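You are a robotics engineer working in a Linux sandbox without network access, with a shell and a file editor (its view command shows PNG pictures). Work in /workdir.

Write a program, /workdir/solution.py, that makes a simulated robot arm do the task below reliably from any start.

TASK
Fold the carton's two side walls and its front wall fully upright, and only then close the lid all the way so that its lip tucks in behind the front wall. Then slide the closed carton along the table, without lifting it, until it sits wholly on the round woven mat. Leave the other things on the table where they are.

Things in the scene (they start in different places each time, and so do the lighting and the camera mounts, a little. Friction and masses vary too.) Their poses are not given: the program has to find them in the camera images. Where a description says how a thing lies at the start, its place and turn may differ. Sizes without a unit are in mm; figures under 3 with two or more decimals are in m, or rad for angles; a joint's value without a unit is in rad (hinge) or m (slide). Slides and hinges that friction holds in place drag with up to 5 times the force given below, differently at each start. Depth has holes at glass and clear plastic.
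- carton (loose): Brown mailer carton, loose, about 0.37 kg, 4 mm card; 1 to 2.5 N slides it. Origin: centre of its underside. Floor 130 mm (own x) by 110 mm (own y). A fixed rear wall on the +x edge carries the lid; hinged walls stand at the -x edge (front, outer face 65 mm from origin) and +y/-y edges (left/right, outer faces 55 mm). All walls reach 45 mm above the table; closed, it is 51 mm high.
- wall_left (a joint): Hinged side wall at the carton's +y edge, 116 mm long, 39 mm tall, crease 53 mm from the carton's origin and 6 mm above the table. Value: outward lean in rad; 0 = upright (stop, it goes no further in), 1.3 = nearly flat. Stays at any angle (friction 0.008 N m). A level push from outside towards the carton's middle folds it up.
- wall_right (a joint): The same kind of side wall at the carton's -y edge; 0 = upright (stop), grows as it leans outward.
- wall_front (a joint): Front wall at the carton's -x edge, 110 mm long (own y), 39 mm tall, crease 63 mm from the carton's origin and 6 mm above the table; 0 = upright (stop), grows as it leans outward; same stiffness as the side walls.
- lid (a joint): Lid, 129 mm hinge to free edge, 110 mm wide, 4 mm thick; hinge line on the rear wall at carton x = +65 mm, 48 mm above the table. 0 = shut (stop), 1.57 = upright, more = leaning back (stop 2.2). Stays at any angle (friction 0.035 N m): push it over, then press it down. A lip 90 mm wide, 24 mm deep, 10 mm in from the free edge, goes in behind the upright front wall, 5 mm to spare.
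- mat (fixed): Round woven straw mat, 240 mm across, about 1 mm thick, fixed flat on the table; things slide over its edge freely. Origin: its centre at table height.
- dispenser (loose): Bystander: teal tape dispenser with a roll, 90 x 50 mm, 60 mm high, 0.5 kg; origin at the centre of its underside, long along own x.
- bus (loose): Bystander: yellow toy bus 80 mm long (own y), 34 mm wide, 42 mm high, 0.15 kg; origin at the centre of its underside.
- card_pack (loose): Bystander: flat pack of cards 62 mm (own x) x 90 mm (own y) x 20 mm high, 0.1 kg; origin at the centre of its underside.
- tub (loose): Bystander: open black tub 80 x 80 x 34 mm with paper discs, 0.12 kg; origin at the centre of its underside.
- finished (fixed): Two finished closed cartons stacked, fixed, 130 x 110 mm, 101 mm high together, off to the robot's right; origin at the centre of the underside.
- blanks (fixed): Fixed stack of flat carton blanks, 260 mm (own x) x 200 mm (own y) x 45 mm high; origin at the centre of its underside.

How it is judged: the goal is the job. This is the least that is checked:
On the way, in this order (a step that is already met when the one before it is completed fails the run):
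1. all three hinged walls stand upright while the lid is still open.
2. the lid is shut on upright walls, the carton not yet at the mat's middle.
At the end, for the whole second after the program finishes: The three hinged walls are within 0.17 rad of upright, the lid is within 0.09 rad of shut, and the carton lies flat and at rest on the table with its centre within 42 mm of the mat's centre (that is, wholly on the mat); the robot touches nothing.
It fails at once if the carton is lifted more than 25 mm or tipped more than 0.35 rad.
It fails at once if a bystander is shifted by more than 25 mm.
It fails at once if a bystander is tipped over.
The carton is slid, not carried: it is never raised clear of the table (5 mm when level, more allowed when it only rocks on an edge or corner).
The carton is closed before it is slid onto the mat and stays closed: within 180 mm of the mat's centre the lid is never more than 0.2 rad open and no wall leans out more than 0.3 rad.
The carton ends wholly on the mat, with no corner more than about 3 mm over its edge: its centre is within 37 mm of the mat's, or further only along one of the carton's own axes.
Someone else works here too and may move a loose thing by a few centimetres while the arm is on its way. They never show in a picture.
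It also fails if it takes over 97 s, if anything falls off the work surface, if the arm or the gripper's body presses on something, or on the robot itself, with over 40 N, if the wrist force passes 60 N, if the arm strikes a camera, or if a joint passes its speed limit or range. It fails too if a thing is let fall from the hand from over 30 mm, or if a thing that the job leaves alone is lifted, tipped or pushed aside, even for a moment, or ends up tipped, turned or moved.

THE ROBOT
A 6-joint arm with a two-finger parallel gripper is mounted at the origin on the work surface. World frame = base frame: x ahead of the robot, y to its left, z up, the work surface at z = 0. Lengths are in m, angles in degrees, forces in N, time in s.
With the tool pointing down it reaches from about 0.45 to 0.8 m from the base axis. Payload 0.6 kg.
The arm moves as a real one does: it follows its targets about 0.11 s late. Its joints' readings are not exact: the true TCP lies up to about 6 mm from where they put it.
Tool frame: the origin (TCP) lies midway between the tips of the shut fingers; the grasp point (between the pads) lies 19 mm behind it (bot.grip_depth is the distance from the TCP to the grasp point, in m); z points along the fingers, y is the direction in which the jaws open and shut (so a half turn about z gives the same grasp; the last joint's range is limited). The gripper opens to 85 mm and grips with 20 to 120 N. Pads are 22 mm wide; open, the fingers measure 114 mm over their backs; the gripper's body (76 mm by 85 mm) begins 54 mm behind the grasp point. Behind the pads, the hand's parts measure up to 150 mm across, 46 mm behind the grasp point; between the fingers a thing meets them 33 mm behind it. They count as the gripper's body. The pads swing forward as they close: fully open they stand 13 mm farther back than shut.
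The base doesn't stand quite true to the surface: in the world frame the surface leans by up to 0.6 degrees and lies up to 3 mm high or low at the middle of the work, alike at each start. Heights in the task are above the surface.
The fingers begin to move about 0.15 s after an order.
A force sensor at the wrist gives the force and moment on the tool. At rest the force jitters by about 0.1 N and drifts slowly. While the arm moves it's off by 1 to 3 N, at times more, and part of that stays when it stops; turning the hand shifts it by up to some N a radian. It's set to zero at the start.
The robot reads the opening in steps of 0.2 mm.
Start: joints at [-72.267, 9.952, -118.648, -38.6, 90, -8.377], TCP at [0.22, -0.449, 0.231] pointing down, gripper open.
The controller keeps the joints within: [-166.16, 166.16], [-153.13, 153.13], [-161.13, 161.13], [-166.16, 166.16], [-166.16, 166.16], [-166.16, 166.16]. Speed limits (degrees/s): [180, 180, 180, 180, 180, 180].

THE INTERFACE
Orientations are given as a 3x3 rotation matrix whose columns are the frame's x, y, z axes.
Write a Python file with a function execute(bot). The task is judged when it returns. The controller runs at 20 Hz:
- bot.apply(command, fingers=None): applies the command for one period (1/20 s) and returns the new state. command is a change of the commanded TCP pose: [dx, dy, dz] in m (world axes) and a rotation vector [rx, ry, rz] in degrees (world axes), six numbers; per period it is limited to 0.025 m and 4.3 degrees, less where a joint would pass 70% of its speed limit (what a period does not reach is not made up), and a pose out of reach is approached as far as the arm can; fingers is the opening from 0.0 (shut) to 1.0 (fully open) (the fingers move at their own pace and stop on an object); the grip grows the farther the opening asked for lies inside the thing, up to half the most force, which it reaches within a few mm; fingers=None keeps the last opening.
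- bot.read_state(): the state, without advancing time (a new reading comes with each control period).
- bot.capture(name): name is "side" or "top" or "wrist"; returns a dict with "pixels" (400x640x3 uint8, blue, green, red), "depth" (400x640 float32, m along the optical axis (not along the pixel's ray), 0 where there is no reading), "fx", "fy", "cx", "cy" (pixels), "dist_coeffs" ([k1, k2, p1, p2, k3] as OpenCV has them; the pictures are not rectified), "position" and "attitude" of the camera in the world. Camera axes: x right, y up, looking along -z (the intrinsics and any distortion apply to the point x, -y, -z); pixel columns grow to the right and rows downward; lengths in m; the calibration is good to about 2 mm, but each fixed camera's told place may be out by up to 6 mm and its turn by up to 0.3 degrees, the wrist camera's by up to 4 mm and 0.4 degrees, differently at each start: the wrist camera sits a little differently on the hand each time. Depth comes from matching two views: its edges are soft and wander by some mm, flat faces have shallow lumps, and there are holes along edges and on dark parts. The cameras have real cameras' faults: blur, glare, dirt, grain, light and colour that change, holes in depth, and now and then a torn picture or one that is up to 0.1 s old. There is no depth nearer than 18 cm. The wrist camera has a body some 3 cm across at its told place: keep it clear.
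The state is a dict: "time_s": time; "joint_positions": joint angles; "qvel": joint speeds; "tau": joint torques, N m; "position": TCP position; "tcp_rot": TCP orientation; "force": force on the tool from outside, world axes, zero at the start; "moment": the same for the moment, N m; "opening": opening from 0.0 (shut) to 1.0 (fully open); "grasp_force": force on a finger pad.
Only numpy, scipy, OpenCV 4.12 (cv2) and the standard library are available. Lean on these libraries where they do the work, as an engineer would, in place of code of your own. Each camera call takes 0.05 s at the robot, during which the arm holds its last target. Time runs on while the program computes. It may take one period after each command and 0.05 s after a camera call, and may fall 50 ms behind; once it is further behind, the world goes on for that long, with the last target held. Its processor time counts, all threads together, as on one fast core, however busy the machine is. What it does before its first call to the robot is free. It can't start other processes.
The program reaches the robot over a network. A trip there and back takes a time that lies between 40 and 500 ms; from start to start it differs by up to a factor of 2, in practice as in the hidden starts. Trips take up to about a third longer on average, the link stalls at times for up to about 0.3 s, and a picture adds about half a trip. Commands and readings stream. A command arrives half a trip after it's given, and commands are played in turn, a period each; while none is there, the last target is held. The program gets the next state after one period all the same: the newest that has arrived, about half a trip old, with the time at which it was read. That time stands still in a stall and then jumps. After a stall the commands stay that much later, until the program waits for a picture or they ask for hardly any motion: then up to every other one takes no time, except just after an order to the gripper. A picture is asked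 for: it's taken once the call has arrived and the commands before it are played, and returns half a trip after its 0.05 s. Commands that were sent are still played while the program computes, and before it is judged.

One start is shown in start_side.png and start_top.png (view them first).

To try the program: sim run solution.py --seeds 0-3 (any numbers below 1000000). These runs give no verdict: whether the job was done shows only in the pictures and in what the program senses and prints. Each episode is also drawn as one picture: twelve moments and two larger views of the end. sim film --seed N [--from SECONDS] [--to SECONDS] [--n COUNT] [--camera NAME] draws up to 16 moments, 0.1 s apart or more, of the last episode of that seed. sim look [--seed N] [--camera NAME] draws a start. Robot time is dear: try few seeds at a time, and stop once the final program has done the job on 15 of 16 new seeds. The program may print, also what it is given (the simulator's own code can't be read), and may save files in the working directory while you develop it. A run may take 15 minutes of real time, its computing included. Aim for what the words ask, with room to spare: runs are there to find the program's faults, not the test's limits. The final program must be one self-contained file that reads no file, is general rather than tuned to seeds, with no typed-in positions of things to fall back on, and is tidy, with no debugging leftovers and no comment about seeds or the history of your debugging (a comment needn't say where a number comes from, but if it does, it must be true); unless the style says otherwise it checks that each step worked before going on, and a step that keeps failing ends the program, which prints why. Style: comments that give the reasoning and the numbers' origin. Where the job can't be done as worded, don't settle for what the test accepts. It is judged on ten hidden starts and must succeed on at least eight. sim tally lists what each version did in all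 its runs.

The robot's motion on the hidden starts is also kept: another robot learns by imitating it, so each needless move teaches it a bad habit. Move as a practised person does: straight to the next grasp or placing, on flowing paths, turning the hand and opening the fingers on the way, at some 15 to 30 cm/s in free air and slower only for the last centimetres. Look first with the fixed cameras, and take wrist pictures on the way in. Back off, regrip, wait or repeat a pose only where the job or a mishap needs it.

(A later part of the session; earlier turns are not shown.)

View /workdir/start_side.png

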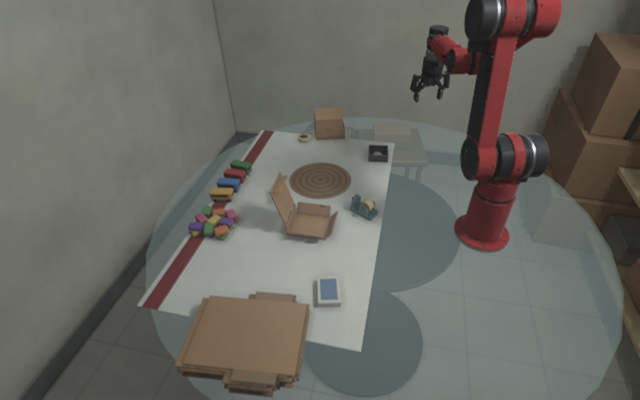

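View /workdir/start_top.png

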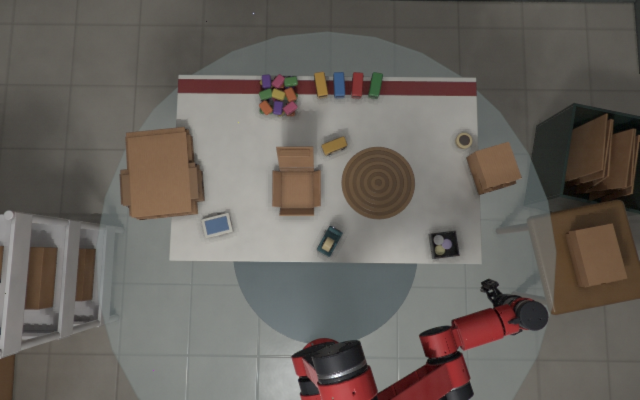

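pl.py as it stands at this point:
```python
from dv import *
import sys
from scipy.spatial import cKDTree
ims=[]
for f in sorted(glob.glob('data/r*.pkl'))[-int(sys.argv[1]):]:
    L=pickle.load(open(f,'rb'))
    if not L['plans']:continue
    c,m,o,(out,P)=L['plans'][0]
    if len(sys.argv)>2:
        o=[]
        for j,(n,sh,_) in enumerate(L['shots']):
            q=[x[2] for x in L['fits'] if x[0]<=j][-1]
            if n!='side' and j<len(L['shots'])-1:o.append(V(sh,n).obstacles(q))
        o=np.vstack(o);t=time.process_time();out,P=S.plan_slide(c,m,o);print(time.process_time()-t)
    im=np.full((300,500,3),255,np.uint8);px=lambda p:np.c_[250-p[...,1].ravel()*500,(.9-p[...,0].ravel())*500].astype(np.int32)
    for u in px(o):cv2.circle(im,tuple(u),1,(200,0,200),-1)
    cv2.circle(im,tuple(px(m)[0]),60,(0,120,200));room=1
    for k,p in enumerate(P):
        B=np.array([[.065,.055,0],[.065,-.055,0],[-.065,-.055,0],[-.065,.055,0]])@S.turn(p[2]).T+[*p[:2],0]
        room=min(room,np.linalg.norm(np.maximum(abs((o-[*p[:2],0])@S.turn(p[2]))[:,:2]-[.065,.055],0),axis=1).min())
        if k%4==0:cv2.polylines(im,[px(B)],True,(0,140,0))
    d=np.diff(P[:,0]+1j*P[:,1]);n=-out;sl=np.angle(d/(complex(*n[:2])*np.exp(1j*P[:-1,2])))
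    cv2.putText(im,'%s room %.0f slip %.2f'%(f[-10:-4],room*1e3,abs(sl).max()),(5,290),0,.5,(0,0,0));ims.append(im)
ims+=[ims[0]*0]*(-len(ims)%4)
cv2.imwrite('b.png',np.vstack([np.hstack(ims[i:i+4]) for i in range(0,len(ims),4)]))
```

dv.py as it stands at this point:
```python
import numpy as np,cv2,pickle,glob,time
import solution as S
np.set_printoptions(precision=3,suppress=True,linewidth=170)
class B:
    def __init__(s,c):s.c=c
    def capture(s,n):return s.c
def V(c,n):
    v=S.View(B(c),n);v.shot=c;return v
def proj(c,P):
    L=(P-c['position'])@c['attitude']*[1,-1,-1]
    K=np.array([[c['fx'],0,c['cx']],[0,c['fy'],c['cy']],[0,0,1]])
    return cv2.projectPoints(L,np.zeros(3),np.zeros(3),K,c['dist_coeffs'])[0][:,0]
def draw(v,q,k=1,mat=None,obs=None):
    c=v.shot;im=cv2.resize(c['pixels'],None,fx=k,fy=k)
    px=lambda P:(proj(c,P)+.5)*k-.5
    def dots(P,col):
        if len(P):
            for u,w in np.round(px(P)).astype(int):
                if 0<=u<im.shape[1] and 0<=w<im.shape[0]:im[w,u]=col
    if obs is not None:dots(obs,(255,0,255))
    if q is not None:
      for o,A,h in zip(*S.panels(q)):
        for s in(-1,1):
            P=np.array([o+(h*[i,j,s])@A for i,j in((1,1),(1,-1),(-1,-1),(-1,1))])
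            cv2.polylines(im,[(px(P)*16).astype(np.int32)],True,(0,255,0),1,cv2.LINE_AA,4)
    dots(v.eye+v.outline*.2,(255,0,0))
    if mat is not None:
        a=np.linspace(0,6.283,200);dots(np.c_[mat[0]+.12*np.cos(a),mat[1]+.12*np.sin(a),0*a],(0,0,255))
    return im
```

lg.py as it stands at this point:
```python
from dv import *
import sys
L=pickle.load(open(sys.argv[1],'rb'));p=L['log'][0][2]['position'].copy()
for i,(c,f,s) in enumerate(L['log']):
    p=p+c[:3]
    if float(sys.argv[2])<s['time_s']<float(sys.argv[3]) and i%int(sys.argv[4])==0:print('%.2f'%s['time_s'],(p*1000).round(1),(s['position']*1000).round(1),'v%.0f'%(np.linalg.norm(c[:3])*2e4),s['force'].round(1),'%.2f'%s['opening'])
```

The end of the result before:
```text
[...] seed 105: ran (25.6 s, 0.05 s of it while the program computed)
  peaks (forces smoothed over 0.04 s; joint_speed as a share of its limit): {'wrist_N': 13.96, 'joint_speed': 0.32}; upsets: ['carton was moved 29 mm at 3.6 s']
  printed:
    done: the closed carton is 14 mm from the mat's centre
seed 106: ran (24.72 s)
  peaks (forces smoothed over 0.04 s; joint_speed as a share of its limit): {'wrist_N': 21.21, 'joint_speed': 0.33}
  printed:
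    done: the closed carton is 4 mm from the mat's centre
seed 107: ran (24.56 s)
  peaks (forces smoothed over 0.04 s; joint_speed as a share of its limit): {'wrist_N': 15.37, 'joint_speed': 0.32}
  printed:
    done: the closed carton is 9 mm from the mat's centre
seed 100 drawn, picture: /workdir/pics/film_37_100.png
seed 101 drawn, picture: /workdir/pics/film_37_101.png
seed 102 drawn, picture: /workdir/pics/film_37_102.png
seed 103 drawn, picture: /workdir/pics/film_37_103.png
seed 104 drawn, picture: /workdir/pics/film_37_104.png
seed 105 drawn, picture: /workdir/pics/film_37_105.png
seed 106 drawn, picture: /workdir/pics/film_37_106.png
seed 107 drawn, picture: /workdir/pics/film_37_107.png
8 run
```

```bash
cd /workdir; sim run solution.py --seeds 108-115 | grep -v drawn; sim film --seed 100 --n 2 --camera top; ls -t pics | head -12
```

```text
seed 108: ran (29.5 s, 0.11 s of it while the program computed)
  peaks (forces smoothed over 0.04 s; joint_speed as a share of its limit): {'wrist_N': 7.05, 'joint_speed': 0.35}; upsets: ['carton was moved 27 mm at 3.2 s']
  printed:
    done: the closed carton is 3 mm from the mat's centre
seed 109: ran (25.79 s)
  peaks (forces smoothed over 0.04 s; joint_speed as a share of its limit): {'wrist_N': 10.12, 'joint_speed': 0.38}
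  printed:
    done: the closed carton is 18 mm from the mat's centre
seed 110: ran (24.39 s, 0.1 s of it while the program computed)
  peaks (forces smoothed over 0.04 s; joint_speed as a share of its limit): {'wrist_N': 18.72, 'joint_speed': 0.26}
  printed:
    done: the closed carton is 13 mm from the mat's centre
seed 111: ran (25.24 s, 0.06 s of it while the program computed)
  peaks (forces smoothed over 0.04 s; joint_speed as a share of its limit): {'wrist_N': 13.1, 'joint_speed': 0.27}
  printed:
    done: the closed carton is 6 mm from the mat's centre
seed 112: ran (26.89 s)
  peaks (forces smoothed over 0.04 s; joint_speed as a share of its limit): {'wrist_N': 10.07, 'joint_speed': 0.36}
  printed:
    done: the closed carton is 5 mm from the mat's centre
seed 113: ran (25.36 s, 0.17 s of it while the program computed)
  peaks (forces smoothed over 0.04 s; joint_speed as a share of its limit): {'wrist_N': 14.31, 'joint_speed': 0.29}
  printed:
    done: the closed carton is 9 mm from the mat's centre
seed 114: ran (24.56 s, 0.11 s of it while the program computed)
  peaks (forces smoothed over 0.04 s; joint_speed as a share of its limit): {'wrist_N': 9.72, 'joint_speed': 0.29}
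  printed:
    done: the closed carton is 10 mm from the mat's centre
seed 115: ran (24.32 s, 0.07 s of it while the program computed)
  peaks (forces smoothed over 0.04 s; joint_speed as a share of its limit): {'wrist_N': 29.95, 'joint_speed': 0.27}
  printed:
    done: the closed carton is 2 mm from the mat's centre
8 run
picture: /workdir/pics/part_0_100.png
part_0_100.png
film_45_115.png
film_45_114.png
film_45_113.png
film_45_112.png
film_45_111.png
film_45_110.png
film_45_109.png
film_45_108.png
film_37_107.png
film_37_106.png
film_37_105.png
```

```bash
cd /workdir; for s in $(seq 101 115); do sim film --seed $s --n 2 --camera top >/dev/null; done; ls pics | grep part; python3 - <<'E'
import cv2,glob,numpy as np
print(cv2.imread('pics/part_0_100.png').shape)
ims=[]
for s in range(100,116):
    im=cv2.imread(glob.glob('pics/film_*_%d.png'%s)[0])[675:,:600];im=cv2.resize(im,None,fx=.8,fy=.8);cv2.putText(im,str(s),(5,40),0,.8,(0,0,255),2);ims.append(im)
cv2.imwrite('a.png',np.vstack([np.hstack(ims[i:i+4]) for i in range(0,16,4)]))
E
```

View /workdir/a.png

View /workdir/pics/part_0_100.png

View /workdir/pics/film_45_108.png

```text
part_0_100.png
part_10_110.png
part_11_111.png
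part_12_112.png
part_13_113.png
part_14_114.png
part_15_115.png
part_1_101.png
part_2_102.png
part_3_103.png
part_4_104.png
part_5_105.png
part_6_106.png
part_7_107.png
part_8_108.png
part_9_109.png
(450, 1200, 3)
```

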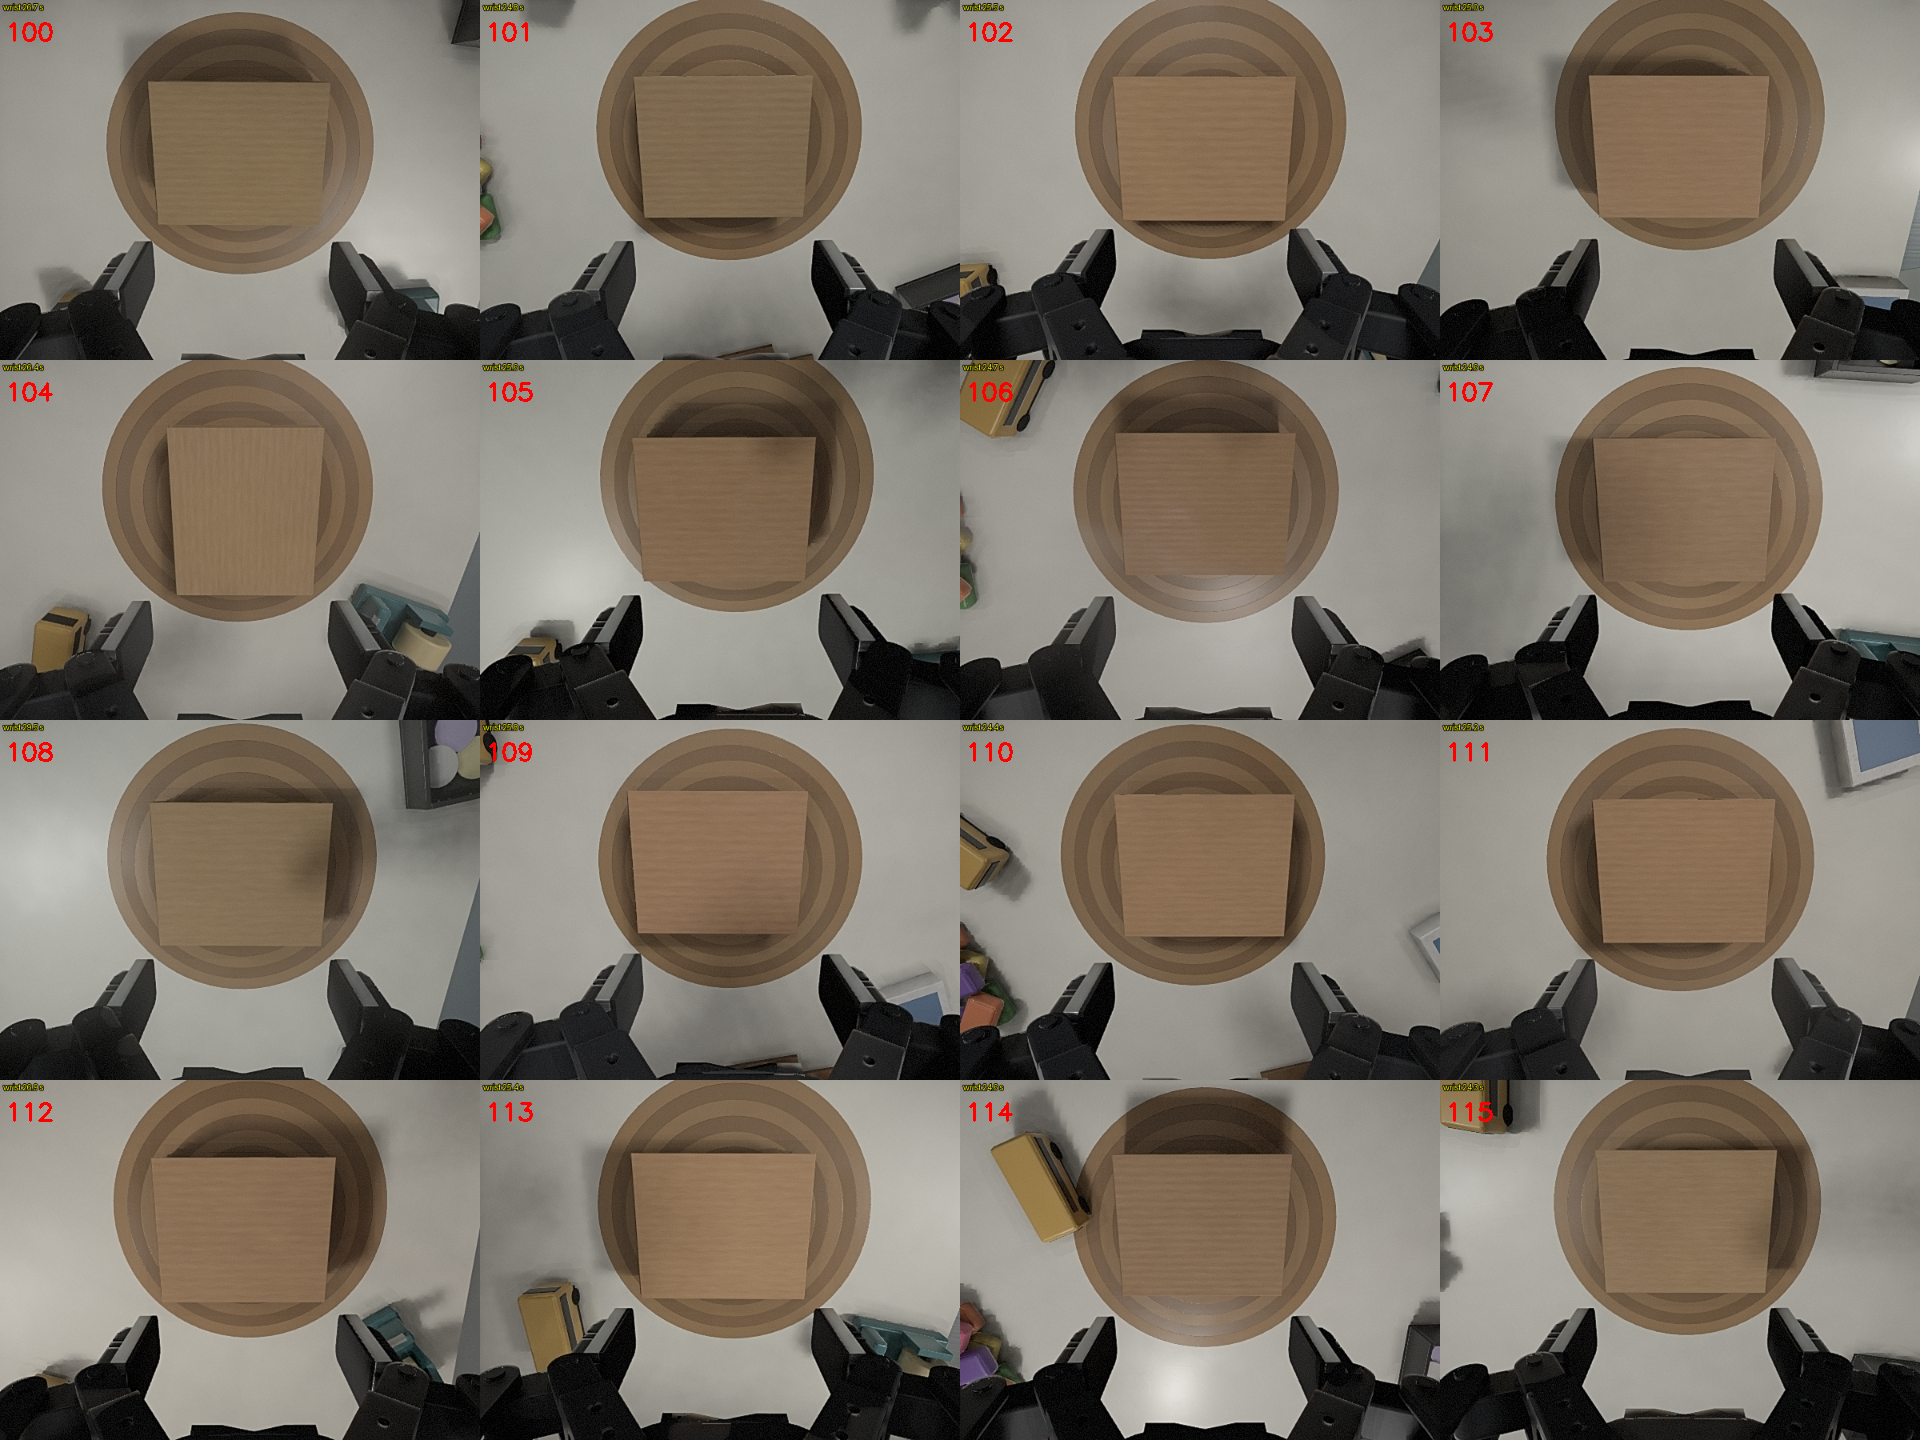

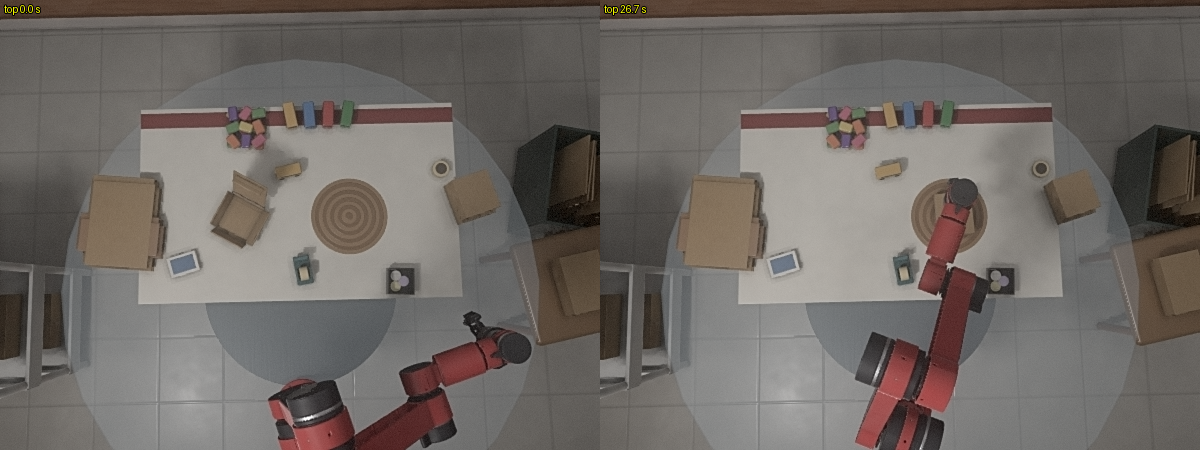

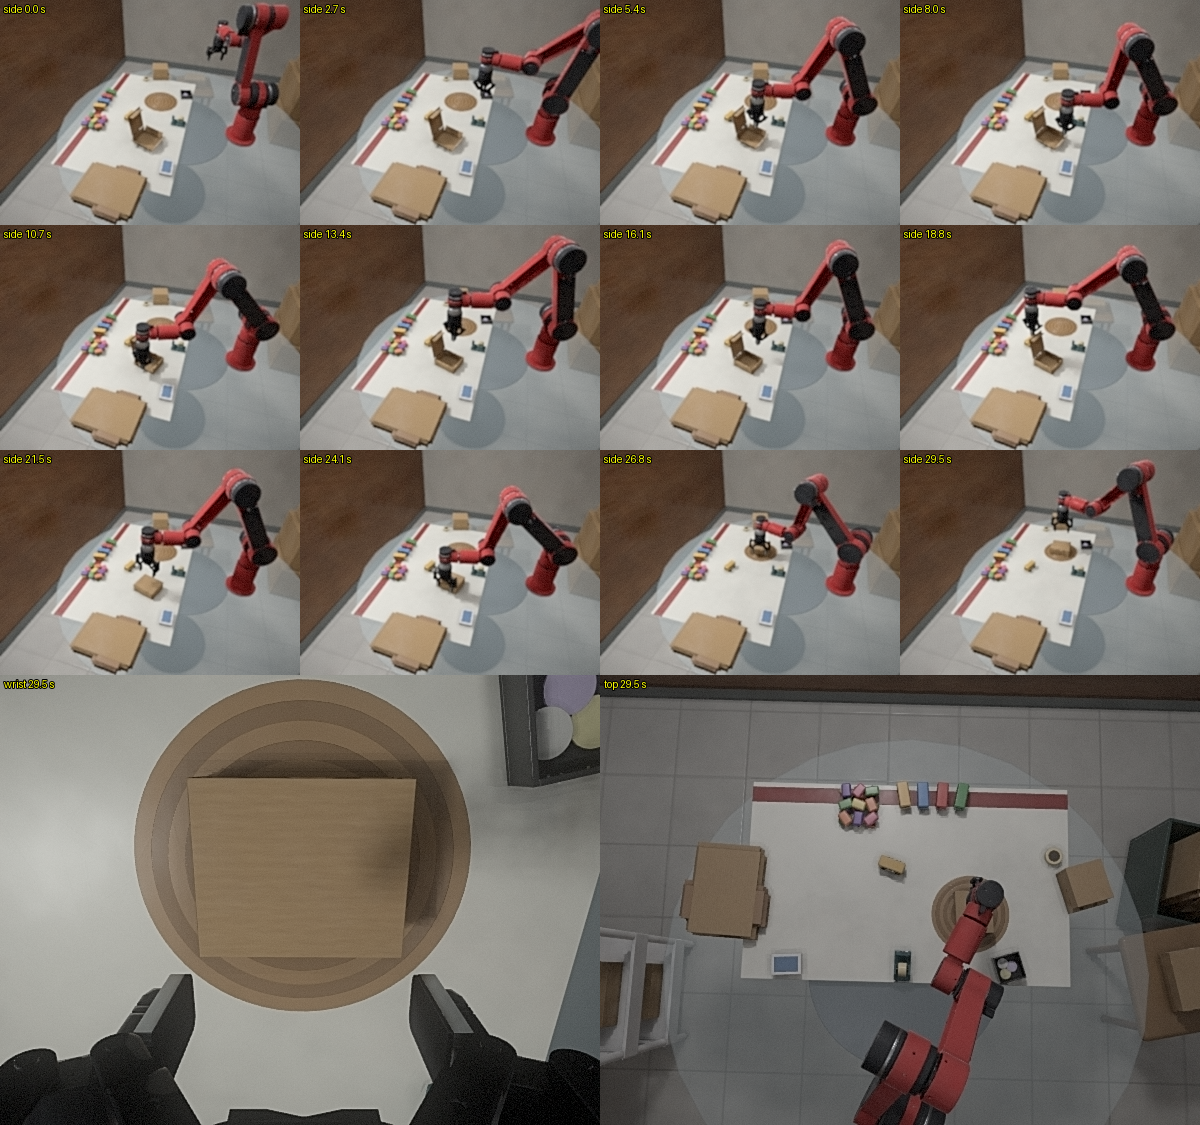

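```bash
cd /workdir; python3 - <<'E'
import cv2,glob,numpy as np
ims=[]
for s in range(100,116):
    im=cv2.imread(glob.glob('pics/part_*_%d.png'%s)[0],0);a,b=im[85:345,135:485],im[85:345,735:1085]
    o=cv2.resize(np.dstack([b,b,a]),None,fx=1.4,fy=1.4,interpolation=cv2.INTER_CUBIC);cv2.putText(o,str(s),(5,25),0,.8,(0,255,255),2);ims.append(o)
cv2.imwrite('a.png',np.vstack([np.hstack(ims[i:i+4]) for i in range(0,16,4)]))
E
cat solution.py hook.py > dbg.py; sim run dbg.py --seeds 108 | grep -v drawn; sim run dbg.py --seeds 115 | grep -v drawn
```

View /workdir/a.png

```text
seed 108: ran (29.88 s, 0.05 s of it while the program computed)
  peaks (forces smoothed over 0.04 s; joint_speed as a share of its limit): {'wrist_N': 7.05, 'joint_speed': 0.35}; upsets: ['carton was moved 27 mm at 3.2 s']
  printed:
    t0.0 [ 0.511  0.198  0.002 -0.296  0.623  0.415  0.466  1.686] d mm [-11.4 -13.3   1.8] yaw 0.033
      mat (array([ 0.534, -0.199]), np.float32(0.8855046))
    t4.5 [ 0.496  0.187 -0.008 -0.301  0.528  0.52   0.539  1.788] d mm [-11.4 -14.3  -7.9] yaw -0.005
    t13.0 [ 0.507  0.189 -0.007 -0.301 -0.02   0.138  0.026  1.77 ] d mm [4.7 3.4 1.1] yaw 0.000
    t17.0 [ 0.51   0.196 -0.007 -0.324 -0.01  -0.032  0.021  1.769] d mm [0.9 1.  0. ] yaw -0.023
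      press None from 0.0438 to 0.0436 read 0.0461
    t21.6 [ 0.508  0.197 -0.007 -0.331 -0.009 -0.032  0.025  0.002] d mm [-2.5  0.1 -0.3] yaw -0.007
    t27.9 [ 0.533 -0.193 -0.004  0.061 -0.009 -0.032  0.025  0.004] d mm [-0.3  5.9  2.7] yaw -0.008
      mat (array([ 0.533, -0.191]), np.float32(0.90346545))
    done: the closed carton is 2 mm from the mat's centre
    /workdir/data/r1799218952121.pkl
1 run
seed 115: ran (24.86 s, 0.07 s of it while the program computed)
  peaks (forces smoothed over 0.04 s; joint_speed as a share of its limit): {'wrist_N': 29.95, 'joint_speed': 0.27}
  printed:
    t0.0 [ 0.487 -0.216  0.007  0.291  0.433  0.579  0.34   1.707] d mm [-7.8  2.8  7.2] yaw 0.002
      mat (array([0.564, 0.173]), np.float32(0.8441256))
    t3.1 [ 0.487 -0.216 -0.007  0.304  0.455  0.37   0.375  1.805] d mm [ 0.3 -0.  -6.9] yaw 0.013
    t11.2 [ 0.498 -0.216 -0.007  0.299 -0.012  0.025  0.013  1.796] d mm [ 4.6 -1.3 -0.2] yaw -0.005
      press None from 0.0434 to 0.0434 read 0.0493
    t15.9 [ 0.497 -0.217 -0.006  0.306 -0.012  0.022  0.013  0.002] d mm [-1.4 -0.8  0.9] yaw 0.007
    t22.6 [ 0.56   0.171 -0.01  -0.091 -0.012  0.022  0.013  0.005] d mm [-3.8 -2.6 -3.7] yaw 0.002
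      mat (array([0.56 , 0.169]), np.float32(0.8203633))
    done: the closed carton is 2 mm from the mat's centre
    /workdir/data/r1799218971251.pkl
1 run
```

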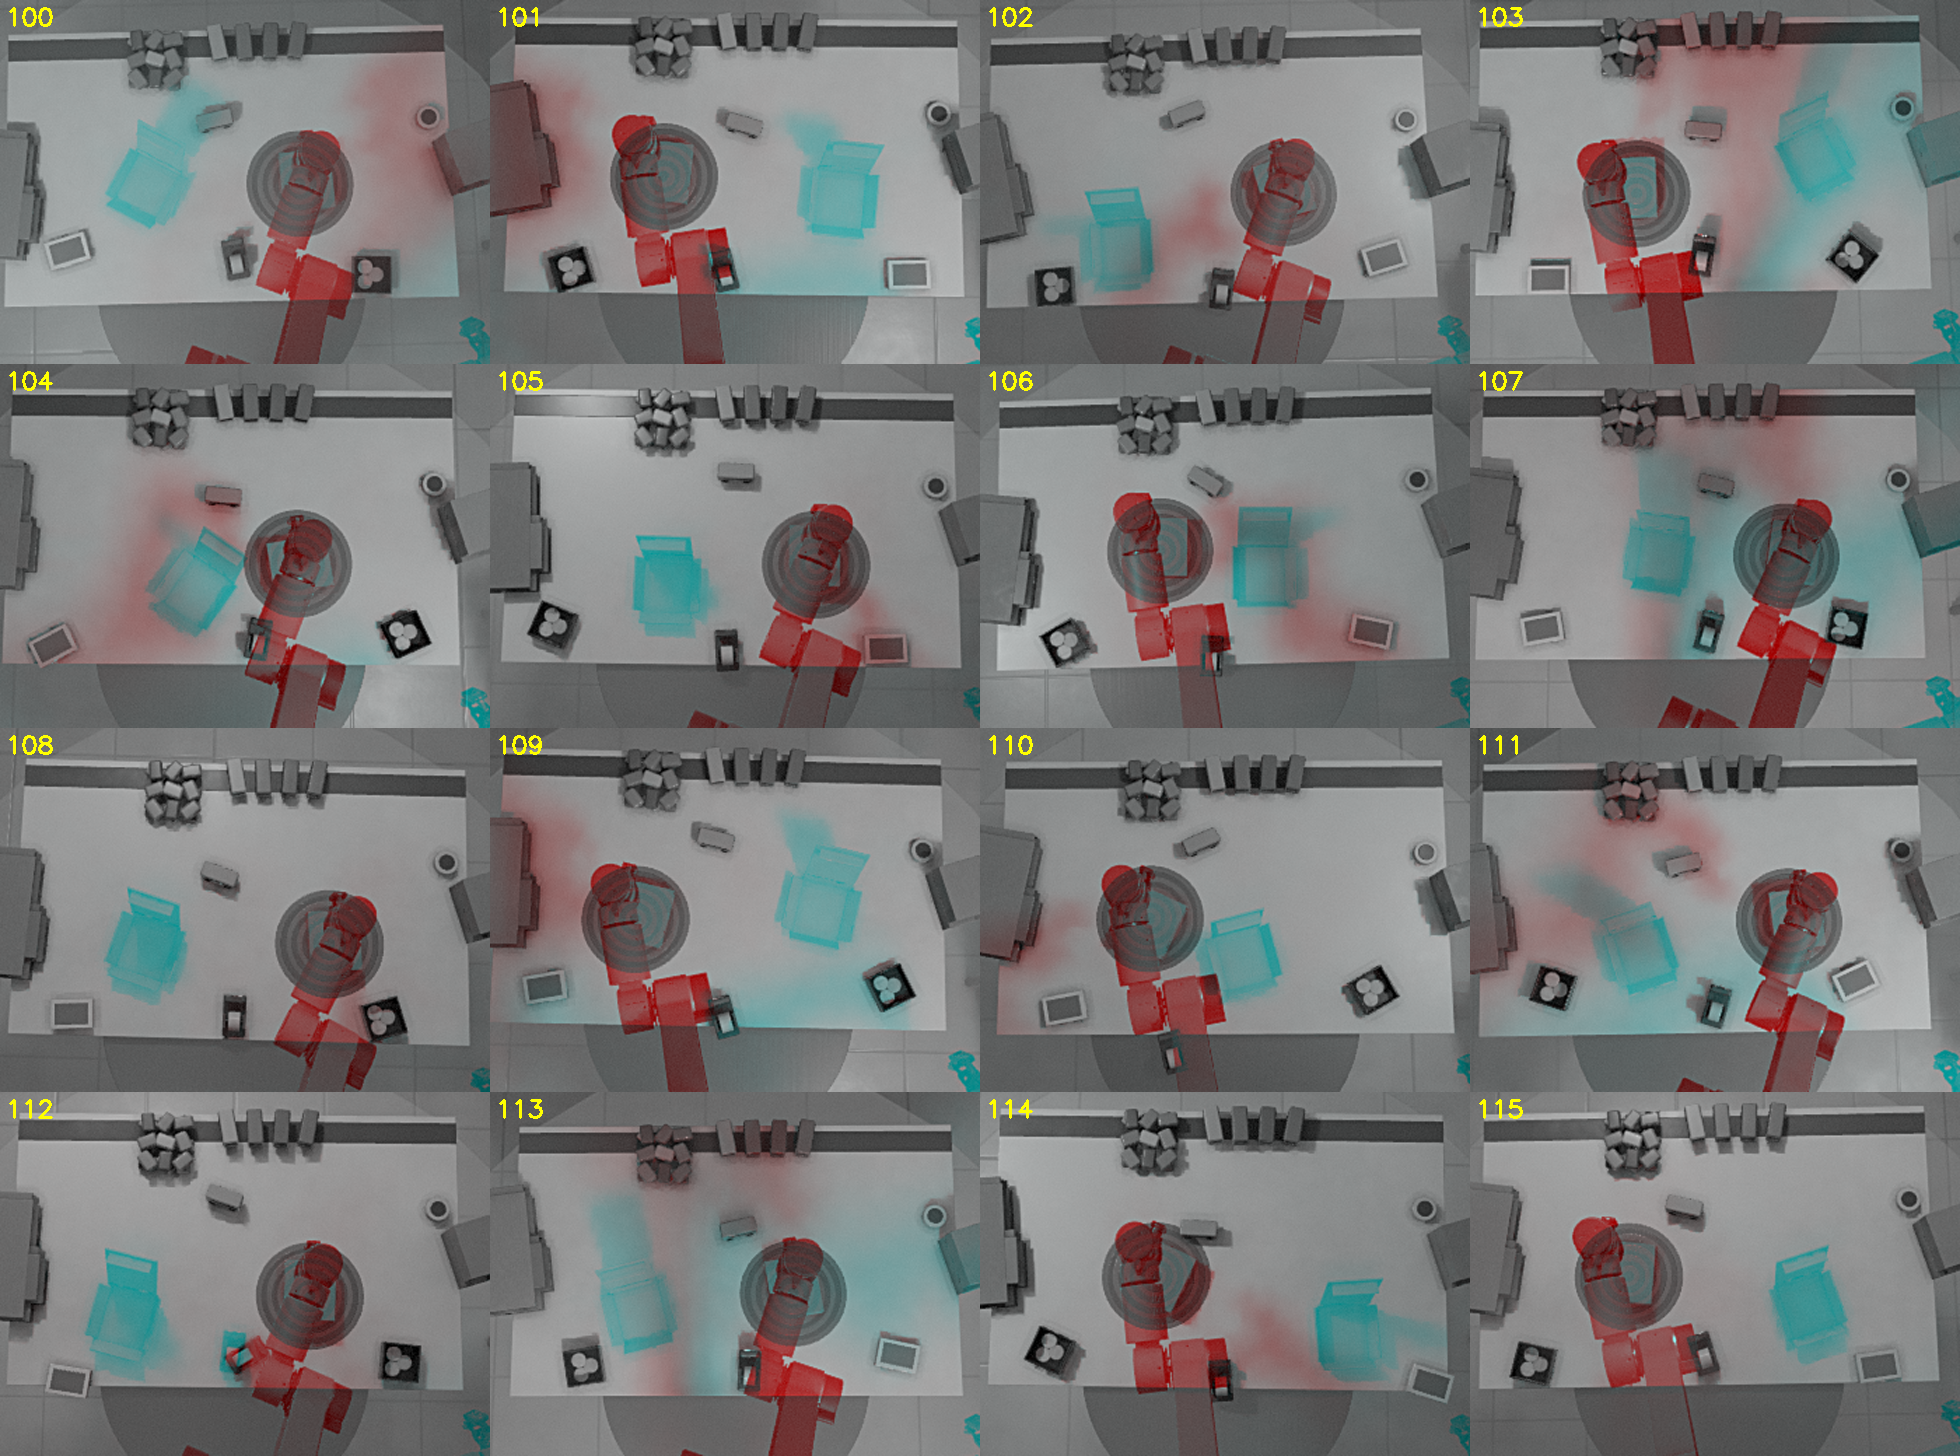

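```bash
cd /workdir; sim run dbg.py --seeds 112 | grep -v drawn; python3 pl.py 1; f=$(ls data/r*.pkl | tail -1); python3 - <<E
from dv import *
L=pickle.load(open('$f','rb'));c,m,o,(out,P)=L['plans'][0];print(out,P[::2])
r=[]
for j,(n,sh,_) in enumerate(L['shots']):
    if n!='wrist':
        q=[x[2] for x in L['fits'] if x[0]<=j][-1];v=V(sh,n);r.append(draw(v,None,2.5,m,v.obstacles(q))[250:800,500:1150])
cv2.imwrite('a.png',np.hstack(r))
E
python3 lg.py $f 19.5 25 2; sim film --seed 112 --from 20 --to 24 --n 12 --camera side
```

View /workdir/a.png

View /workdir/b.png

```text
seed 112: ran (27.52 s, 0.06 s of it while the program computed)
  peaks (forces smoothed over 0.04 s; joint_speed as a share of its limit): {'wrist_N': 10.07, 'joint_speed': 0.36}
  printed:
    t0.0 [ 0.469  0.246  0.005 -0.247  0.523  0.306  0.498  1.989] d mm [-2.6  3.3  5.3] yaw 0.002
      mat (array([ 0.528, -0.16 ]), np.float32(0.89215887))
    t4.7 [ 0.463  0.24  -0.006 -0.231  0.53   0.325  0.644  2.032] d mm [-4.5 -6.9 -5.6] yaw 0.016
    t13.2 [ 0.471  0.24  -0.007 -0.218  0.013 -0.034  0.036  1.996] d mm [ 2.3 -0.6 -0.9] yaw 0.013
      press None from 0.0440 to 0.0434 read 0.0458
    t18.6 [ 0.469  0.241 -0.006 -0.229  0.013 -0.034  0.039  0.   ] d mm [-2.5  0.8  0.9] yaw -0.012
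    t25.2 [ 0.526 -0.158 -0.003  0.012  0.014 -0.034  0.039  0.004] d mm [-2.2  2.1  2.4] yaw 0.042
      mat (array([ 0.521, -0.158]), np.float32(0.84384))
    done: the closed carton is 5 mm from the mat's centre
    /workdir/data/r1799219004549.pkl
1 run
[0. 1. 0.] [[ 0.469  0.241 -0.229]
 [ 0.468  0.2   -0.191]
 [ 0.471  0.159 -0.157]
 [ 0.475  0.119 -0.127]
 [ 0.481  0.079 -0.101]
 [ 0.488  0.039 -0.079]
 [ 0.497 -0.001 -0.061]
 [ 0.505 -0.04  -0.047]
 [ 0.514 -0.08  -0.037]
 [ 0.521 -0.12  -0.031]
 [ 0.528 -0.16  -0.029]]
19.55 [474.8 256.3 122. ] [474.9 254.3 123.7] v19 [0.4 0.  0. ] 0.90
19.64 [475.7 261.1 118.6] [474.9 254.3 123.8] v74 [ 0.3 -0.3  0. ] 0.90
19.74 [477.7 270.7 111.7] [475.  254.4 123.8] v135 [ 0.2 -0.4 -0.1] 0.90
19.85 [480.4 284.4 102. ] [476.  257.1 122.9] v177 [ 0.4 -0.5  0. ] 0.90
19.95 [482.8 296.5  93.2] [477.  262.4 118.7] v138 [-0.1 -0.8  0.5] 0.90
20.04 [484.5 305.   85.7] [478.9 271.8 111.9] v111 [-0.2 -0.   0. ] 0.90
20.15 [485.8 311.6  77.3] [480.8 285.  101.4] v105 [-0.1  0.1  0.1] 0.90
20.23 [486.7 316.1  67.8] [482.5 294.5  94.3] v107 [ 0.5 -0.1 -0.8] 0.90
20.35 [487.2 318.7  57.3] [484.7 304.8  85.3] v109 [ 0.2 -0.   0.3] 0.90
20.44 [487.3 319.3  45. ] [486.  310.6  77.7] v130 [-0.1 -0.8  0.3] 0.90
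20.54 [487.2 319.   31.2] [487.1 315.1  68.3] v137 [0.  0.  0.2] 0.90
20.64 [487.  318.2  20.2] [487.6 317.6  57.7] v98 [ 0.1 -0.1 -0.3] 0.90
20.75 [486.3 314.9  15.1] [488.  318.4  44.4] v56 [ 0.4 -0.6  0.3] 0.90
20.85 [484.9 308.5  14.2] [487.4 318.1  30.7] v74 [ 0.6 -0.1 -0.6] 0.90
20.94 [483.5 297.6  14.2] [486.4 317.3  20.7] v124 [-0.4  0.2 -1.2] 0.90
21.03 [482.3 283.2  14.2] [486.6 314.5  16.8] v147 [-0.   0.4 -0.6] 0.90
21.15 [481.5 268.5  14.2] [485.6 307.3  15.6] v147 [ 0.7  1.1 -0.2] 0.90
21.23 [481.1 253.8  14.2] [484.1 299.   15.5] v147 [0.3 2.8 0.6] 0.90
21.35 [481.1 239.1  14.2] [483.1 282.3  15.6] v148 [-0.4  1.1  1. ] 0.90
21.44 [481.4 224.3  14.2] [482.5 269.   15.8] v148 [0.5 1.3 0.6] 0.90
21.52 [482.  209.5  14.2] [482.3 257.9  15.9] v148 [0.  0.9 0.5] 0.90
21.65 [483.  194.8  14.2] [482.4 238.4  16.1] v148 [0.2 1.4 0.3] 0.90
21.75 [484.3 180.   14.2] [482.8 223.6  16.2] v148 [0.4 1.2 1. ] 0.90
21.85 [485.8 165.2  14.2] [483.6 208.9  16.3] v148 [-0.   2.1  1.5] 0.90
21.95 [487.6 150.5  14.2] [484.7 194.2  16.4] v149 [-0.9  1.9  1.6] 0.90
22.04 [489.6 135.7  14.2] [485.9 180.7  16.5] v149 [-0.6  2.3  1.9] 0.90
22.15 [491.7 121.   14.2] [487.7 164.7  16.6] v149 [-0.5  2.1  1.6] 0.90
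22.25 [494.1 106.3  14.2] [489.5 149.9  16.6] v149 [-0.9  2.2  1.9] 0.90
22.34 [496.6  91.6  14.2] [491.3 137.   16.7] v149 [0.2 2.7 0.9] 0.90
22.45 [499.2  76.9  14.2] [493.8 121.1  16.8] v149 [-0.2  3.7  2.6] 0.90
22.55 [501.9  62.2  14.2] [496.3 106.4  16.9] v149 [0.3 3.5 2.2] 0.90
22.65 [504.7  47.5  14.2] [498.9  91.6  17. ] v150 [0.3 3.8 2.7] 0.90
22.75 [507.6  32.8  14.2] [501.5  76.8  17. ] v150 [0.6 3.7 2.8] 0.90
22.84 [510.4  18.1  14.2] [503.5  63.   16.9] v150 [-0.6  1.7  1.7] 0.90
22.95 [513.3   3.4  14.2] [506.1  46.7  16.8] v150 [-0.4  0.9  1.2] 0.90
23.05 [516.1 -11.3  14.2] [509.   31.8  16.9] v150 [-0.1  0.8 -0.2] 0.90
23.15 [518.9 -26.   14.2] [511.8  17.1  17. ] v150 [-0.4  1.5  0.6] 0.90
23.25 [521.6 -40.7  14.2] [514.8   2.4  17.1] v150 [-0.3  2.4  0.7] 0.90
23.34 [524.3 -55.5  14.2] [517.4 -11.   17.2] v150 [-0.1  2.1  0.8] 0.90
23.45 [526.7 -70.3  14.2] [520.5 -27.   17.2] v149 [-0.1  2.3  1.6] 0.90
23.55 [528.8 -83.1  14.2] [522.8 -41.9  16.5] v120 [-0.5  2.2  0.9] 0.90
23.65 [530.  -90.6  14.2] [525.  -56.8  15.9] v60 [-0.6  2.2  1.3] 0.90
23.75 [530.3 -90.4  14.9] [527.3 -71.6  15.6] v26 [-0.1  1.7  1.8] 0.90
23.85 [530.5 -84.6  17.6] [529.2 -84.2  15.5] v70 [0.2 0.7 1.2] 0.90
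23.93 [530.6 -81.   24. ] [530.  -90.1  15.4] v81 [0.2 0.9 1.6] 0.90
24.04 [530.6 -80.5  36.1] [529.9 -91.6  15.2] v136 [ 0.1 -0.9 -0.6] 0.90
24.13 [530.6 -80.6  52.3] [530.2 -87.4  17.4] v163 [-0.2 -0.  -1.1] 0.90
24.25 [530.6 -82.1  66.4] [530.2 -82.5  25.1] v136 [ 0.1 -0.3 -1.1] 0.90
24.35 [530.5 -86.   79.3] [530.4 -81.7  37.6] v134 [ 0.4  0.4 -0.7] 0.90
24.45 [530.3 -92.2  91.3] [531.2 -81.9  53.6] v136 [ 0.4 -0.1  0.4] 0.90
24.55 [ 530.  -101.3  104.2] [530.9 -82.9  67.8] v170 [0.6 0.3 0.7] 0.90
24.65 [ 529.6 -113.6  120.8] [530.  -86.5  80.2] v215 [-0.3  0.7  0.2] 0.90
24.75 [ 529.3 -125.1  136.2] [529.7 -92.6  92.3] v178 [-0.   0.2 -0.5] 0.90
24.85 [ 529.1 -133.   146.8] [ 528.8 -101.6  105. ] v118 [ 0.1  0.3 -0.4] 0.90
24.95 [ 528.9 -137.3  152.6] [ 528.6 -113.6  121.1] v57 [ 1.1 -1.1 -0.1] 0.90
picture: /workdir/pics/part_16_112.png
```

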